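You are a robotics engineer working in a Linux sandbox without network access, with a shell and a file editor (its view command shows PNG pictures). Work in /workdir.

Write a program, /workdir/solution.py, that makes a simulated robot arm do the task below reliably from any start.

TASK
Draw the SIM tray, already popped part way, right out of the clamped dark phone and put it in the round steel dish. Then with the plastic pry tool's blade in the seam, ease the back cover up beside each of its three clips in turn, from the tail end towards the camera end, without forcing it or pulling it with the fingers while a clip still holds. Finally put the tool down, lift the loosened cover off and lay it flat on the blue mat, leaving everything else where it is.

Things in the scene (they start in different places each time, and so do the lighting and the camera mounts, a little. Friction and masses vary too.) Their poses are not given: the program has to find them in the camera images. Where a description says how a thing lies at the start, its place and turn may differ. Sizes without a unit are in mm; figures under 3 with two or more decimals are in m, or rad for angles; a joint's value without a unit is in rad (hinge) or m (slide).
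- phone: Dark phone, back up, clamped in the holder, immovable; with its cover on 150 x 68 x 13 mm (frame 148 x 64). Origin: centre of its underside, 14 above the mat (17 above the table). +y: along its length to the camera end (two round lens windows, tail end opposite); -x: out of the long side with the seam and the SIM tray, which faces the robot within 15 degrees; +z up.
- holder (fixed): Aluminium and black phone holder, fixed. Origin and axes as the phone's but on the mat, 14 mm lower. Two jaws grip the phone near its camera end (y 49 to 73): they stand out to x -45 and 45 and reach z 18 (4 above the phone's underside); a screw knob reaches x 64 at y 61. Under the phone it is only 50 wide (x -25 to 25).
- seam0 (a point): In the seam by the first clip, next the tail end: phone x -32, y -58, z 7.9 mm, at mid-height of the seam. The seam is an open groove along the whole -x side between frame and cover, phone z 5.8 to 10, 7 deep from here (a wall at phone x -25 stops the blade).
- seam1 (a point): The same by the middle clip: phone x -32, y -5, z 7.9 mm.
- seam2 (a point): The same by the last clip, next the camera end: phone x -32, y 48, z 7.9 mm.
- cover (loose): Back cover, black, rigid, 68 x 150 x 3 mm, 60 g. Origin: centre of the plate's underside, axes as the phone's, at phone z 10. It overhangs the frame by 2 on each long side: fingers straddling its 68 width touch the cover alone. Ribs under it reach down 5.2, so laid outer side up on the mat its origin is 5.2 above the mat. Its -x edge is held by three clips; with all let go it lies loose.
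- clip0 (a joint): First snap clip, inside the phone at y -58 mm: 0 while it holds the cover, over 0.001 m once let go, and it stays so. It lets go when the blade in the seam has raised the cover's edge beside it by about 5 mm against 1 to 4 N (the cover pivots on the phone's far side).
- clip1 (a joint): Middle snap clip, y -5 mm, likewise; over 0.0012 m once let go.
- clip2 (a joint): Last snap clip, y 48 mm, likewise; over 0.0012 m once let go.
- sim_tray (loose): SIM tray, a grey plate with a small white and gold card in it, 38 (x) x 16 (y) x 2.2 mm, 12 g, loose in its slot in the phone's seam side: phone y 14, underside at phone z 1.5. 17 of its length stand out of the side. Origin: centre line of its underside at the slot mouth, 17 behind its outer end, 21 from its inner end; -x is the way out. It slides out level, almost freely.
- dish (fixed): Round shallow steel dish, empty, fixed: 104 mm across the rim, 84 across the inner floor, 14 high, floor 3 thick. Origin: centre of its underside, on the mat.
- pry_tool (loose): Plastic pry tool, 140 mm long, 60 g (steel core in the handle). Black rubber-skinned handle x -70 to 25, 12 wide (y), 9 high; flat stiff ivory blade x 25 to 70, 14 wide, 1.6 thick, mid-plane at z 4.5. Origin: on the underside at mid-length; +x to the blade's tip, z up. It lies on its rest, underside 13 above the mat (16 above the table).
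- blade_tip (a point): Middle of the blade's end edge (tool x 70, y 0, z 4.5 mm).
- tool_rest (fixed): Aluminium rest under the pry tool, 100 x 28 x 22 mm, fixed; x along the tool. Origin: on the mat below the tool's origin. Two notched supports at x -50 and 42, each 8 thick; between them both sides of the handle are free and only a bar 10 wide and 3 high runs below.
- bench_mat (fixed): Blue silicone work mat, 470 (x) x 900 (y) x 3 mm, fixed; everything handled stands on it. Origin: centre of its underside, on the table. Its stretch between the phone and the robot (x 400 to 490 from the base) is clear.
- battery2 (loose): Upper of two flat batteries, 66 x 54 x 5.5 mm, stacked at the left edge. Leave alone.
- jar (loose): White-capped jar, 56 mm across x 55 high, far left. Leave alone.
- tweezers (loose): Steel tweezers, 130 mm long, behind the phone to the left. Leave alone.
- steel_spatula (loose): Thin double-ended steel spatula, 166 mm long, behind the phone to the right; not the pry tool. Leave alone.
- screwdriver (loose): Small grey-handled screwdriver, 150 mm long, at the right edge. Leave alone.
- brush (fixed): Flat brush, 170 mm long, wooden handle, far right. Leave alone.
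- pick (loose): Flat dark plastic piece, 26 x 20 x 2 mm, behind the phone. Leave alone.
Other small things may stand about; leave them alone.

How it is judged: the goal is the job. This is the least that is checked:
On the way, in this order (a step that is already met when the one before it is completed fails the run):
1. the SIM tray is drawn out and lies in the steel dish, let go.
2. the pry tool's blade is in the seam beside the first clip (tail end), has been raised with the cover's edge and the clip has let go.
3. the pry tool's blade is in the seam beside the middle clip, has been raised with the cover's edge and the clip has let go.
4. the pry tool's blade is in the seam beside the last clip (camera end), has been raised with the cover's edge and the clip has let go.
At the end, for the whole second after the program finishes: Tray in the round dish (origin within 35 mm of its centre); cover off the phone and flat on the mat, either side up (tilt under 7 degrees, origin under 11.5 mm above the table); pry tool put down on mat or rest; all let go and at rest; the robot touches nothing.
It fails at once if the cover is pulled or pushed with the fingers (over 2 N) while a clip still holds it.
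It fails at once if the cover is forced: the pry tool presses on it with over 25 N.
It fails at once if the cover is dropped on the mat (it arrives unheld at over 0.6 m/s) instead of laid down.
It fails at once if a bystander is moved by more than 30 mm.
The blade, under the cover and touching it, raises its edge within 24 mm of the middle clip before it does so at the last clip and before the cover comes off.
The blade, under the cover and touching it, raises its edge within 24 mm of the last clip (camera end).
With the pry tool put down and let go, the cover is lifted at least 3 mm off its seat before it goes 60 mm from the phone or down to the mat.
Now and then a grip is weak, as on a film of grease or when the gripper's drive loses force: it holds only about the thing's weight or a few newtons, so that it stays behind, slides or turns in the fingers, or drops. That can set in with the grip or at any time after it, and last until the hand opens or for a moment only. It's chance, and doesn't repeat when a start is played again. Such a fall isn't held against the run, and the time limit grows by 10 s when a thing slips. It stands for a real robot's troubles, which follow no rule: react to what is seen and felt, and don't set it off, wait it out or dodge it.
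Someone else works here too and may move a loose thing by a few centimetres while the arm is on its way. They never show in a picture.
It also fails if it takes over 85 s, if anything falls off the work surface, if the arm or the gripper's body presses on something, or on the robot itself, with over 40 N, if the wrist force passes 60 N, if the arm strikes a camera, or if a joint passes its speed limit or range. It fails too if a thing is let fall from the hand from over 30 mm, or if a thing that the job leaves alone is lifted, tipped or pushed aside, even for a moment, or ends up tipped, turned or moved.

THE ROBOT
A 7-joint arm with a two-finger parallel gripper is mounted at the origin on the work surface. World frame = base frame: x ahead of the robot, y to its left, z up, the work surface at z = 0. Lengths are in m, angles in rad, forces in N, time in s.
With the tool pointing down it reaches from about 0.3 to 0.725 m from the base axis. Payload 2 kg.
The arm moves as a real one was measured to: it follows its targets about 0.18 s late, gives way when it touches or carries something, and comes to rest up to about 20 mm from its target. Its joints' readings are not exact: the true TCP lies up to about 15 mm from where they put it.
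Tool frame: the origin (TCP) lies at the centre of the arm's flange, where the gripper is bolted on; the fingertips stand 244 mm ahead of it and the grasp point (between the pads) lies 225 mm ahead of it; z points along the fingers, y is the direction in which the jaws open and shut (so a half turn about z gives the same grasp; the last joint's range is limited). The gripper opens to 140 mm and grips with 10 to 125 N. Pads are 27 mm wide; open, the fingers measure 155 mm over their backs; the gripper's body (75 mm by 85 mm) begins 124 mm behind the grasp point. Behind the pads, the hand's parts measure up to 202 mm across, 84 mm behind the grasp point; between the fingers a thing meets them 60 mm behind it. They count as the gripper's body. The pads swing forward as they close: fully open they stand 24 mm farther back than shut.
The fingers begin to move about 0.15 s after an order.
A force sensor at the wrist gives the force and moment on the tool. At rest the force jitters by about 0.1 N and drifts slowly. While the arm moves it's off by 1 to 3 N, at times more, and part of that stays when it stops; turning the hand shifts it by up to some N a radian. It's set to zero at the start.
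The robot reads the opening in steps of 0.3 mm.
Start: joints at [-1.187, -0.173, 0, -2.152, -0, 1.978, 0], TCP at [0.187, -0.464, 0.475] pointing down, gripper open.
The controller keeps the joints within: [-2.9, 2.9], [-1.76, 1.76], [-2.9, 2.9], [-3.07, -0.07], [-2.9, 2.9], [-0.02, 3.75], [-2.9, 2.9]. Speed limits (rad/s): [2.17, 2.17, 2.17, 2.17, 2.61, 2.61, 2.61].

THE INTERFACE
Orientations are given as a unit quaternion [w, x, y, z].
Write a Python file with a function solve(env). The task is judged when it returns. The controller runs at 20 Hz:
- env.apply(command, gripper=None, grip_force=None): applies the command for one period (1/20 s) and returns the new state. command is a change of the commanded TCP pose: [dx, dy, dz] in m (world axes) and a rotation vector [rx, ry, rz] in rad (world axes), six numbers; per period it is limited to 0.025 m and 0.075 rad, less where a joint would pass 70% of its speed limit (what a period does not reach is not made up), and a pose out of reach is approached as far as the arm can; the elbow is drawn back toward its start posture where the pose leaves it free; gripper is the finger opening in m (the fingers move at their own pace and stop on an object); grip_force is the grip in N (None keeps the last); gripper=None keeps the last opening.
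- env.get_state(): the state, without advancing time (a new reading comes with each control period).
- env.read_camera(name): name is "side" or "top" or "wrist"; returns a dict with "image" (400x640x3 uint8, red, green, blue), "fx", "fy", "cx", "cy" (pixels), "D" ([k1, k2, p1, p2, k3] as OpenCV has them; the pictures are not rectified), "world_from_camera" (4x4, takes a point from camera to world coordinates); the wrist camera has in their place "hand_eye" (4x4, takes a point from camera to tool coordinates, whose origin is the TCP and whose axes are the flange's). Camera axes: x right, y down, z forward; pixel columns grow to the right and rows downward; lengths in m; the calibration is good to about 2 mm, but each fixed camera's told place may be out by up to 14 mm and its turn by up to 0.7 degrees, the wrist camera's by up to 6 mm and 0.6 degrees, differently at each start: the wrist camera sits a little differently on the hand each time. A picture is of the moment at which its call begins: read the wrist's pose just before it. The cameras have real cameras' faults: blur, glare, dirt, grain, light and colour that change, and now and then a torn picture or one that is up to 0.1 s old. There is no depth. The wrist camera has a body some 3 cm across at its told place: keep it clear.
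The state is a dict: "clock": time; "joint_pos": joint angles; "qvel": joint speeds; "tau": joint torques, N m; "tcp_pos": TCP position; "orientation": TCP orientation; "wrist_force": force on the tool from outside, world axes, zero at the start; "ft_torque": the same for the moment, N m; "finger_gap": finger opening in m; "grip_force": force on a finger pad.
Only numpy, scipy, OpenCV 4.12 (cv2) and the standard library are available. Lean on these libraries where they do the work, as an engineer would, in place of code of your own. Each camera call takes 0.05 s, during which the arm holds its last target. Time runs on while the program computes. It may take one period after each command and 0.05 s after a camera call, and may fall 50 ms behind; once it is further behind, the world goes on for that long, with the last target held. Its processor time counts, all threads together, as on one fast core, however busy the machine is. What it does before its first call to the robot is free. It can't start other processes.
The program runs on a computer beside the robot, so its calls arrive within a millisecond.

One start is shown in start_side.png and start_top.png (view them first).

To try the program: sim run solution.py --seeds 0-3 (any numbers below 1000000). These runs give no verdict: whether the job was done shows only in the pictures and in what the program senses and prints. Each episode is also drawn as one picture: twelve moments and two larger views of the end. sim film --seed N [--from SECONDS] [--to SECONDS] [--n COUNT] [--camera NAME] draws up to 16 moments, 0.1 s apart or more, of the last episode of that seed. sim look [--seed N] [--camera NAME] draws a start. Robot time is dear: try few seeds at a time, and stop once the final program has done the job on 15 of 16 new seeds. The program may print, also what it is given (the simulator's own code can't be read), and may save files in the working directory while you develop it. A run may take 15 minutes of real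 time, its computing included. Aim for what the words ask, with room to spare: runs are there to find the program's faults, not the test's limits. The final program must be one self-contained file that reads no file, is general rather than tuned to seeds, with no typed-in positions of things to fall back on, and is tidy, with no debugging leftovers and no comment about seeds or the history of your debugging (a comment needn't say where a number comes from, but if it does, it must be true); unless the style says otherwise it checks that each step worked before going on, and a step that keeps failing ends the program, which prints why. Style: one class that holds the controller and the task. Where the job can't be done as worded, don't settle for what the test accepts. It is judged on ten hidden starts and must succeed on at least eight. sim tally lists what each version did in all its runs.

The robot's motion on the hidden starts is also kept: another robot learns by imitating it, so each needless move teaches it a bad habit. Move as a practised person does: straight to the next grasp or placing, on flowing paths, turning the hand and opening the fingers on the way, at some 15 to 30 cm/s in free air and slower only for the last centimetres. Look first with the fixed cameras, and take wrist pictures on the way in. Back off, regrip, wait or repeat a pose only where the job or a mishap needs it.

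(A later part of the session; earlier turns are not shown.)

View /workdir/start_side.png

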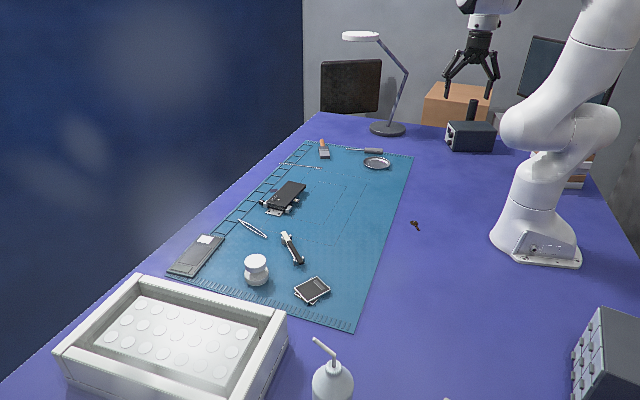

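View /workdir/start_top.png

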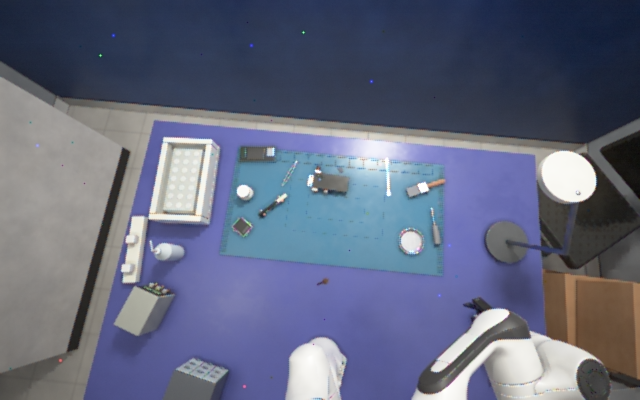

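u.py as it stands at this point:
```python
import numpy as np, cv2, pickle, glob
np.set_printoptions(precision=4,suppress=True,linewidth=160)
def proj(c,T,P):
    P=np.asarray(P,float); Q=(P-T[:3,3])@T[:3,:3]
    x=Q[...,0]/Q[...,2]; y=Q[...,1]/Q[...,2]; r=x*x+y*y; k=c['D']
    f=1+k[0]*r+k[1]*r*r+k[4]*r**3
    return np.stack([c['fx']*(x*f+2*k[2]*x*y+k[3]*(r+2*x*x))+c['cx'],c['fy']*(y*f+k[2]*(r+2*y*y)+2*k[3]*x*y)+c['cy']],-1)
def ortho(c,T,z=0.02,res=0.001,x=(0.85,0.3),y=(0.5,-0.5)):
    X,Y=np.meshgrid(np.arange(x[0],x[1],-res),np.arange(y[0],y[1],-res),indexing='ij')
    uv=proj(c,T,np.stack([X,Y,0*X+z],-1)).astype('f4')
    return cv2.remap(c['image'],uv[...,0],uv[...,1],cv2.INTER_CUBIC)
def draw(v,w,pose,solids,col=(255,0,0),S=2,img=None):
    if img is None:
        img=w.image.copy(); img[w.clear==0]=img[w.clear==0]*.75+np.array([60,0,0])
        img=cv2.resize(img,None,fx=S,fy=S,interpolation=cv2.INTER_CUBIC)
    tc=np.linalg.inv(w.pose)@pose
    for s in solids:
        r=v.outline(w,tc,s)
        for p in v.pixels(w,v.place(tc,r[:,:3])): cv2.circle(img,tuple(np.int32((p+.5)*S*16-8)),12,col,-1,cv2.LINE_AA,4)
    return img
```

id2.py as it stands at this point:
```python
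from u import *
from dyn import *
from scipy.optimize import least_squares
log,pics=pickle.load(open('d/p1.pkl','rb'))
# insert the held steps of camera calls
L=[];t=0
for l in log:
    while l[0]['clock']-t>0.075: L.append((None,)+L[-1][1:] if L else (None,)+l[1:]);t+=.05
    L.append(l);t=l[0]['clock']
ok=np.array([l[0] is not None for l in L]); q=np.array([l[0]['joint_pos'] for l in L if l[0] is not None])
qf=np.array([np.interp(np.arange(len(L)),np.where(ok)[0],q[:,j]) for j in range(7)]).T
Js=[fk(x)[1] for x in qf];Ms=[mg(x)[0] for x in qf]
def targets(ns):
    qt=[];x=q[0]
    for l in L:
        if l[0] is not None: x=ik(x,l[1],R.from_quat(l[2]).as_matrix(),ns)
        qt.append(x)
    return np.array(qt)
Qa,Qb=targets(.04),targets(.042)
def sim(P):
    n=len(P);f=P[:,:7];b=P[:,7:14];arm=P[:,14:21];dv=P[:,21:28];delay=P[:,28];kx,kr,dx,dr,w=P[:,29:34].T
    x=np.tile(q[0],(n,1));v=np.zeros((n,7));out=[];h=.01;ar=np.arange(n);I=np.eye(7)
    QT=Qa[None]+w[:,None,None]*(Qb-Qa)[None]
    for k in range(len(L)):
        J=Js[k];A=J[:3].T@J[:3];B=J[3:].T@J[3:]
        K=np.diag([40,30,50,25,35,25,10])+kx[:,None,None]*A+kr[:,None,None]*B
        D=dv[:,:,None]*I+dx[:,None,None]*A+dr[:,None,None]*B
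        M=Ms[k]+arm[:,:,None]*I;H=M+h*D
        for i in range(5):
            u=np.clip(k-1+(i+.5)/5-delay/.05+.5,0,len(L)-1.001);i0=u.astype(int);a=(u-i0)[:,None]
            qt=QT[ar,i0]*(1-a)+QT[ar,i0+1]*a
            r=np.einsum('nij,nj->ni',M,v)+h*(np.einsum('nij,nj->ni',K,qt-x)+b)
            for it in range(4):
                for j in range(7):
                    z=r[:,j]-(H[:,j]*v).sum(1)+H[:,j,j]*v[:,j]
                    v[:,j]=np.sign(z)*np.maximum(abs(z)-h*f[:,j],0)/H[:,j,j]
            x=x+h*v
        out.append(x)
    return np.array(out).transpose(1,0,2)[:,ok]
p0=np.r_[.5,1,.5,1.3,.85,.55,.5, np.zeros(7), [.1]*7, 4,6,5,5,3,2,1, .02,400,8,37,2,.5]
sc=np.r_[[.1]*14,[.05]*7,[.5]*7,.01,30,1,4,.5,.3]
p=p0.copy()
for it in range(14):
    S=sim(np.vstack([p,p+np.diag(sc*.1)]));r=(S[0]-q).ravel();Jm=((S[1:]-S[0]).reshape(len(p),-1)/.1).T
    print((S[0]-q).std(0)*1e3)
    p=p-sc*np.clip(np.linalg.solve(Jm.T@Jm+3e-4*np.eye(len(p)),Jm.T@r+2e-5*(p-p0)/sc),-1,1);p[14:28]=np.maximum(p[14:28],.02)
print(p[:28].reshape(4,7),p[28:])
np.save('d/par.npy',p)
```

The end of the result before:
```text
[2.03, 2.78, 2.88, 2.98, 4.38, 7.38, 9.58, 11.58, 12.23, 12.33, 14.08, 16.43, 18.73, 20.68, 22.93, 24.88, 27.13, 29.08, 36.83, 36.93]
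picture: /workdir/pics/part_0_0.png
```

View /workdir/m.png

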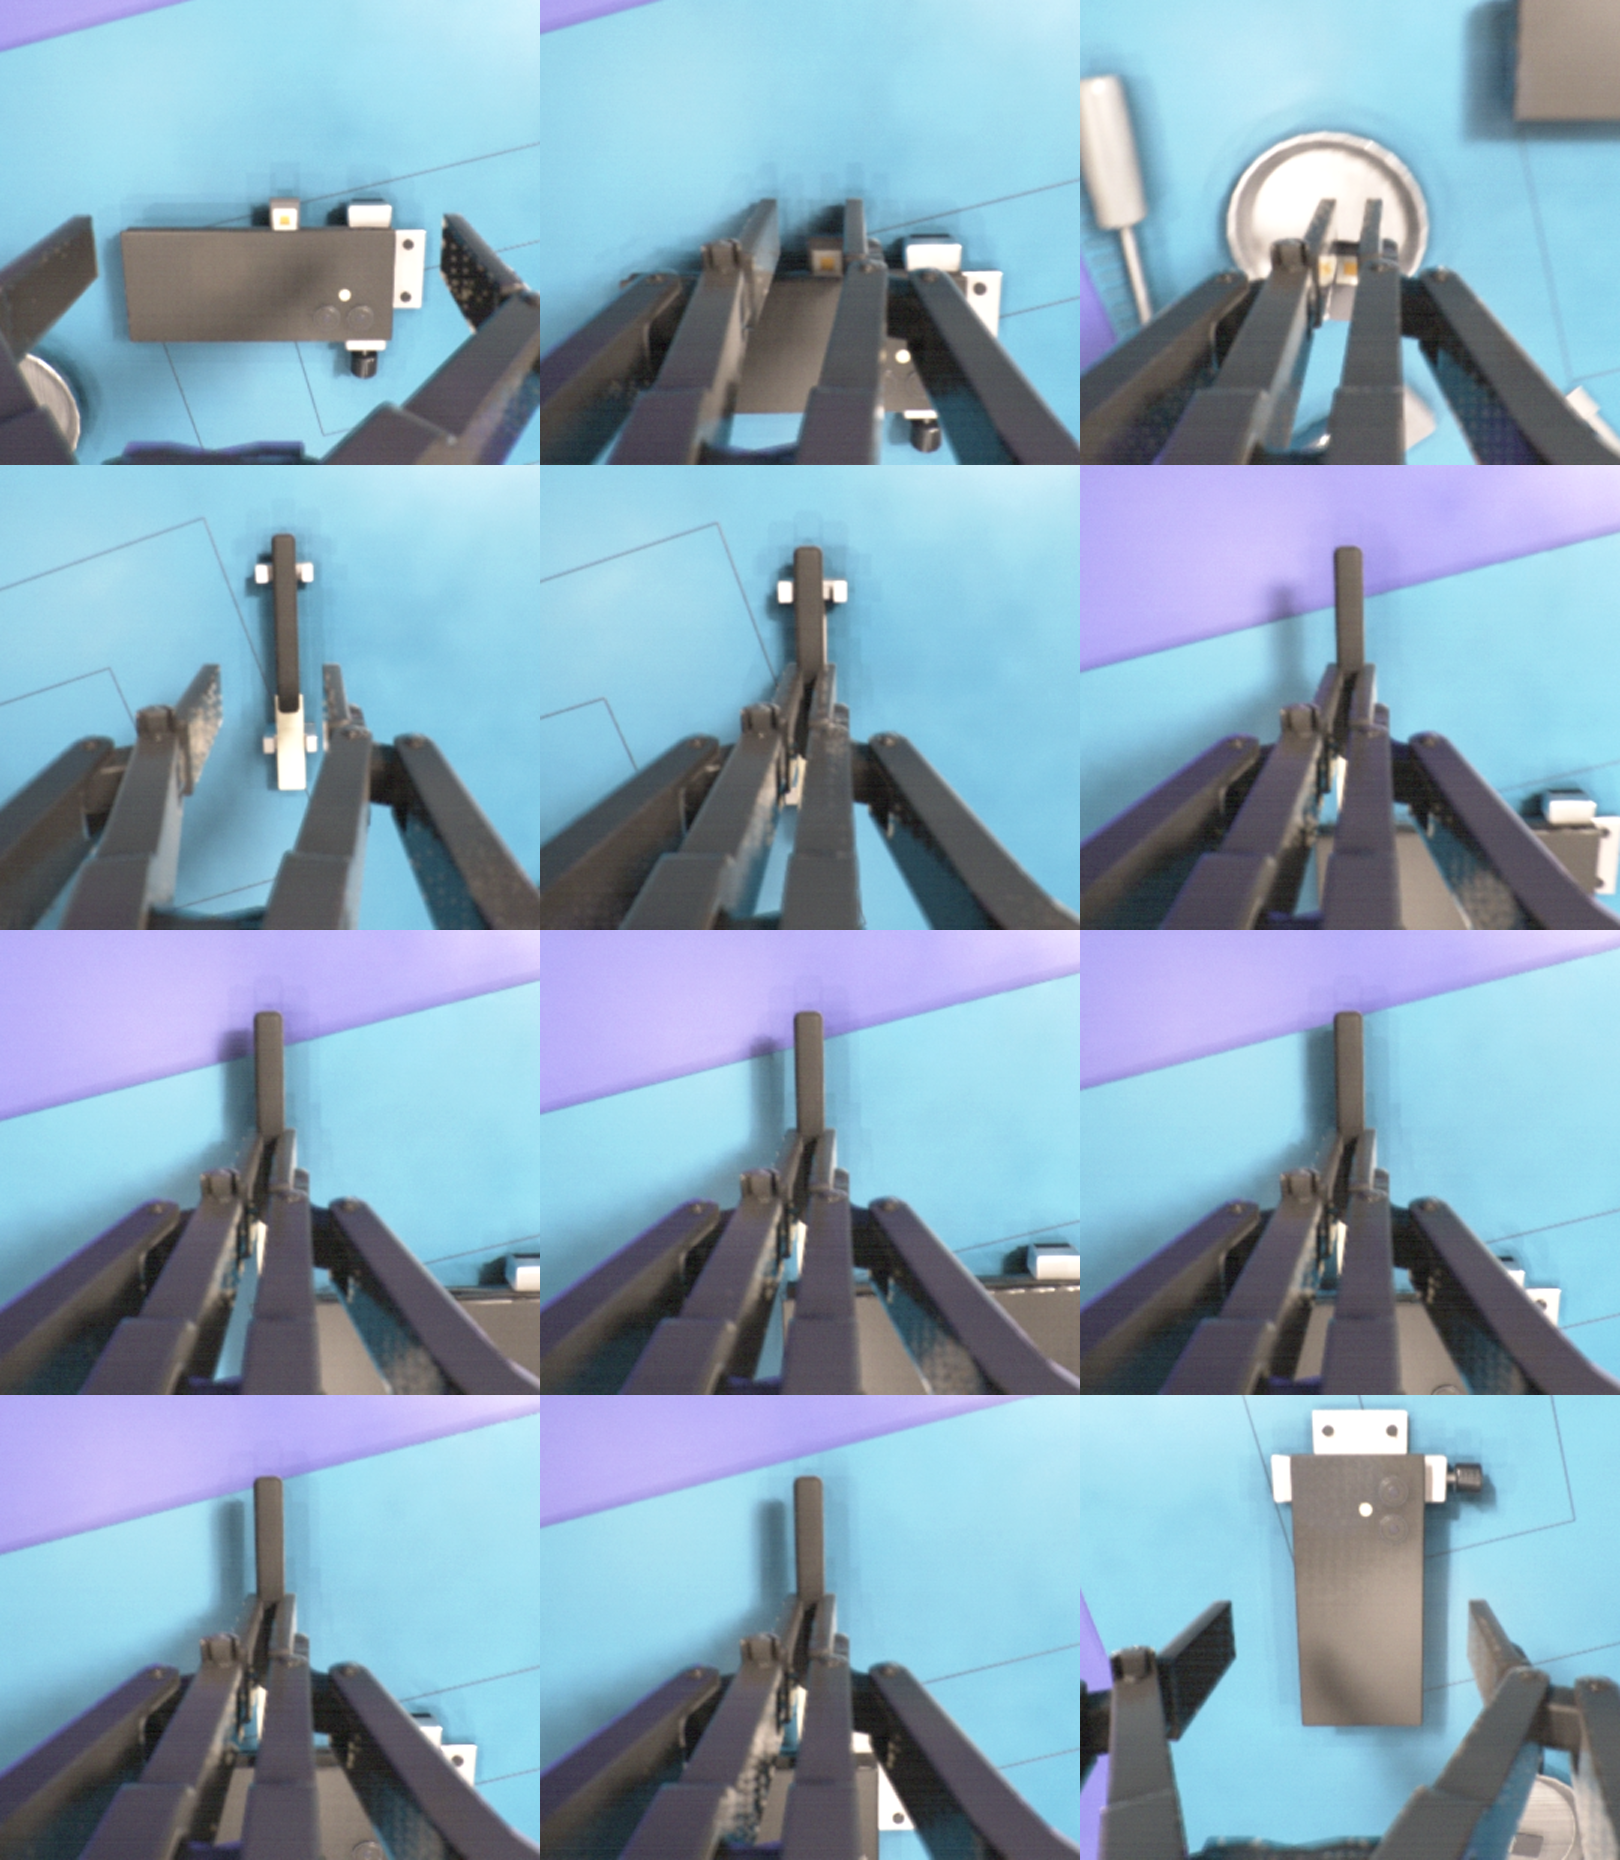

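```bash
cd /workdir; python3 - <<'E'
s=open('id2.py').read()
s=s.replace("log,pics=pickle.load(open('d/p1.pkl','rb'))","""import sys
lg,pics=pickle.load(open(sys.argv[1],'rb'));s0=pics[0][1];p=s0['tcp_pos'].copy();r=R.from_quat(s0['orientation'],scalar_first=True);log=[]
for st,c,g in lg:
    p=p+c[:3];r=R.from_rotvec(c[3:])*r;log.append((st,p,r.as_quat()))""")
s=s.replace("r=(S[0]-q).ravel();Jm=((S[1:]-S[0]).reshape(len(p),-1)/.1).T","E=S-q;E=E+4*np.gradient(E,axis=1);N=np.array([1,0,-1,0,0,0,0])/2**.5;E=E-.8*(E@N)[...,None]*N;r=E[0].ravel();Jm=((E[1:]-E[0]).reshape(len(p),-1)/.1).T")
s=s.replace("p=p0.copy()","p=np.load('d/par.npy')").replace("np.save('d/par.npy',p)","np.save('d/par2.npy',p)").replace("range(14)","range(16)")
open('id3.py','w').write(s)
E
python3 id3.py d/r0.pkl; python3 -c "
from u import *
log,pics=pickle.load(open('d/r0.pkl','rb'))
for s,c,g in log:
  if 17.4<s['clock']<18.4: print(s['clock'],s['qvel'],c*1e3)"
```

```text
[5.8126 2.7524 7.4383 2.3568 3.4336 2.1496 9.8142]
[6.143  2.1675 7.5127 2.0353 2.7487 1.9385 3.8232]
[6.3685 1.8251 7.4927 1.8226 2.5413 1.4979 3.1445]
[6.3848 1.7111 7.4947 1.6917 2.4844 1.2444 2.6404]
[6.3637 1.6735 7.4177 1.6773 2.4867 1.2081 2.0448]
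[6.3098 1.6566 7.3356 1.6682 2.5019 1.1898 1.9028]
[6.2537 1.6503 7.2689 1.6619 2.5103 1.1834 1.8705]
[6.2079 1.6477 7.2111 1.6581 2.5166 1.1816 1.8535]
[6.1788 1.6465 7.1682 1.6558 2.5203 1.1817 1.8446]
[6.1558 1.6462 7.1358 1.6545 2.523  1.1819 1.8394]
[6.1337 1.6461 7.1054 1.6537 2.525  1.1823 1.8359]
[6.1188 1.6465 7.0838 1.6531 2.5263 1.1829 1.8337]
[6.1032 1.6471 7.0653 1.6528 2.5274 1.1833 1.8314]
[6.0894 1.6478 7.0487 1.6527 2.528  1.1837 1.8301]
[6.0779 1.6483 7.0342 1.6526 2.5283 1.184  1.8292]
[6.0716 1.6489 7.0253 1.6526 2.5283 1.1845 1.8288]
[[ 0.8046  1.1553  0.7161  0.9704  0.8407  0.5647  0.4731]
 [ 0.1846  0.8606 -0.0992 -0.5848 -0.0222  0.1466 -0.0553]
 [ 0.1433  0.0673  0.0631  0.0394  0.0649  0.0696  0.0396]
 [ 4.2676  6.0174  6.1056  5.5478  2.9563  2.1771  1.0503]] [  0.0919 375.9143  13.061   35.1229   1.8049  -0.7768]
17.4333 [-0.147   0.0089  0.0517  0.0159 -0.0016 -0.0026 -0.1569] [ 4.8866  8.4576 -0.1312 15.3636 -4.7226 -7.2114]
17.4833 [-0.0804  0.0164  0.1051  0.0199  0.0009 -0.0001 -0.0766] [  1.8397   2.216   -0.5007  -1.007    2.2953 -59.1432]
17.5333 [0.0044 0.0237 0.1519 0.0322 0.0356 0.0016 0.0169] [ -0.7965  -4.3824  -0.1043   1.4771   0.1878 -10.5309]
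17.5833 [ 0.0006  0.0398  0.1962  0.0398  0.0733 -0.0021  0.2331] [-2.538  -7.4386 -0.4839  0.1658  1.9059 -7.2326]
17.6333 [ 0.0006  0.0539  0.1348  0.0474  0.0524 -0.0052  0.1913] [-2.1125 -7.6893  0.2718  1.7847 -1.733  68.3266]
17.6833 [-0.0272  0.0629  0.0349  0.0547  0.0005 -0.0062 -0.001 ] [-0.4258 -3.8389  0.4882 -0.7011 -0.9167  3.77  ]
17.7333 [-0.1012  0.0654 -0.001   0.0575  0.0009 -0.005  -0.2549] [  2.282    2.5193   0.457    1.0417  -1.3235 -11.3839]
17.7833 [-0.162   0.0624 -0.0023  0.0684  0.002  -0.0077 -0.2273] [  4.3712   7.0711   0.3041   0.7358  -0.5627 -20.73  ]
17.8333 [-0.1383  0.0596 -0.0022  0.0709  0.0033 -0.0104 -0.0358] [ 4.5292  8.5204 -0.3906  0.6545  1.1108 -1.0151]
17.8833 [-0.0728  0.0488  0.0455  0.0741  0.0506 -0.0184  0.0011] [  3.0639   4.3723  -0.2014  -2.3034   1.6473 -12.9532]
17.9333 [-0.0022  0.047   0.1232  0.069   0.0948 -0.0227  0.0083] [-0.2058 -2.6359 -0.8185 -1.6809  2.116   2.0203]
17.9833 [ 0.001   0.0523  0.1951  0.0668  0.0601 -0.0217  0.1179] [ -1.8839  -7.2916  -0.2058  -3.1312   0.9393 -11.2285]
18.0333 [ 0.0007  0.0578  0.1679  0.0641  0.0023 -0.0139  0.1436] [-2.1061 -7.506  -0.0123  2.8237 -1.8338 16.8513]
18.0833 [-0.0019  0.0661  0.062   0.0601 -0.001   0.0002  0.0151] [-1.7576 -6.5176  0.2211  5.7366 -2.7472 20.1172]
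18.1333 [-0.0531  0.0716  0.0005  0.0621 -0.0026  0.0008 -0.0095] [ 0.941   0.0722  0.6857 -0.6384  0.202  -5.5538]
18.1833 [-0.1366  0.0712 -0.0012  0.0622  0.0095 -0.0027 -0.1322] [ 2.6488  4.96    0.5427  0.0546 -0.8084 10.4645]
18.2333 [-0.1527  0.0608 -0.002   0.0647  0.0027 -0.0144 -0.1331] [ 3.7213  7.7942  0.3486  0.3841 -0.8367 -0.1156]
18.2833 [-0.0846  0.0424 -0.0004  0.0589  0.0145 -0.0194 -0.0858] [ 3.1562  7.1956 -0.2883  0.8139 -0.4976  6.6291]
18.3333 [-0.0043  0.0267  0.0495  0.0477  0.0296 -0.0173 -0.0002] [  0.6707   1.5008  -0.6055  -3.8249   2.4437 -43.3321]
18.3833 [-0.0011  0.0175  0.1565  0.0331  0.0815 -0.0074  0.0062] [-2.1702 -5.026  -0.5528 -0.3691  1.2338 -3.3065]
```

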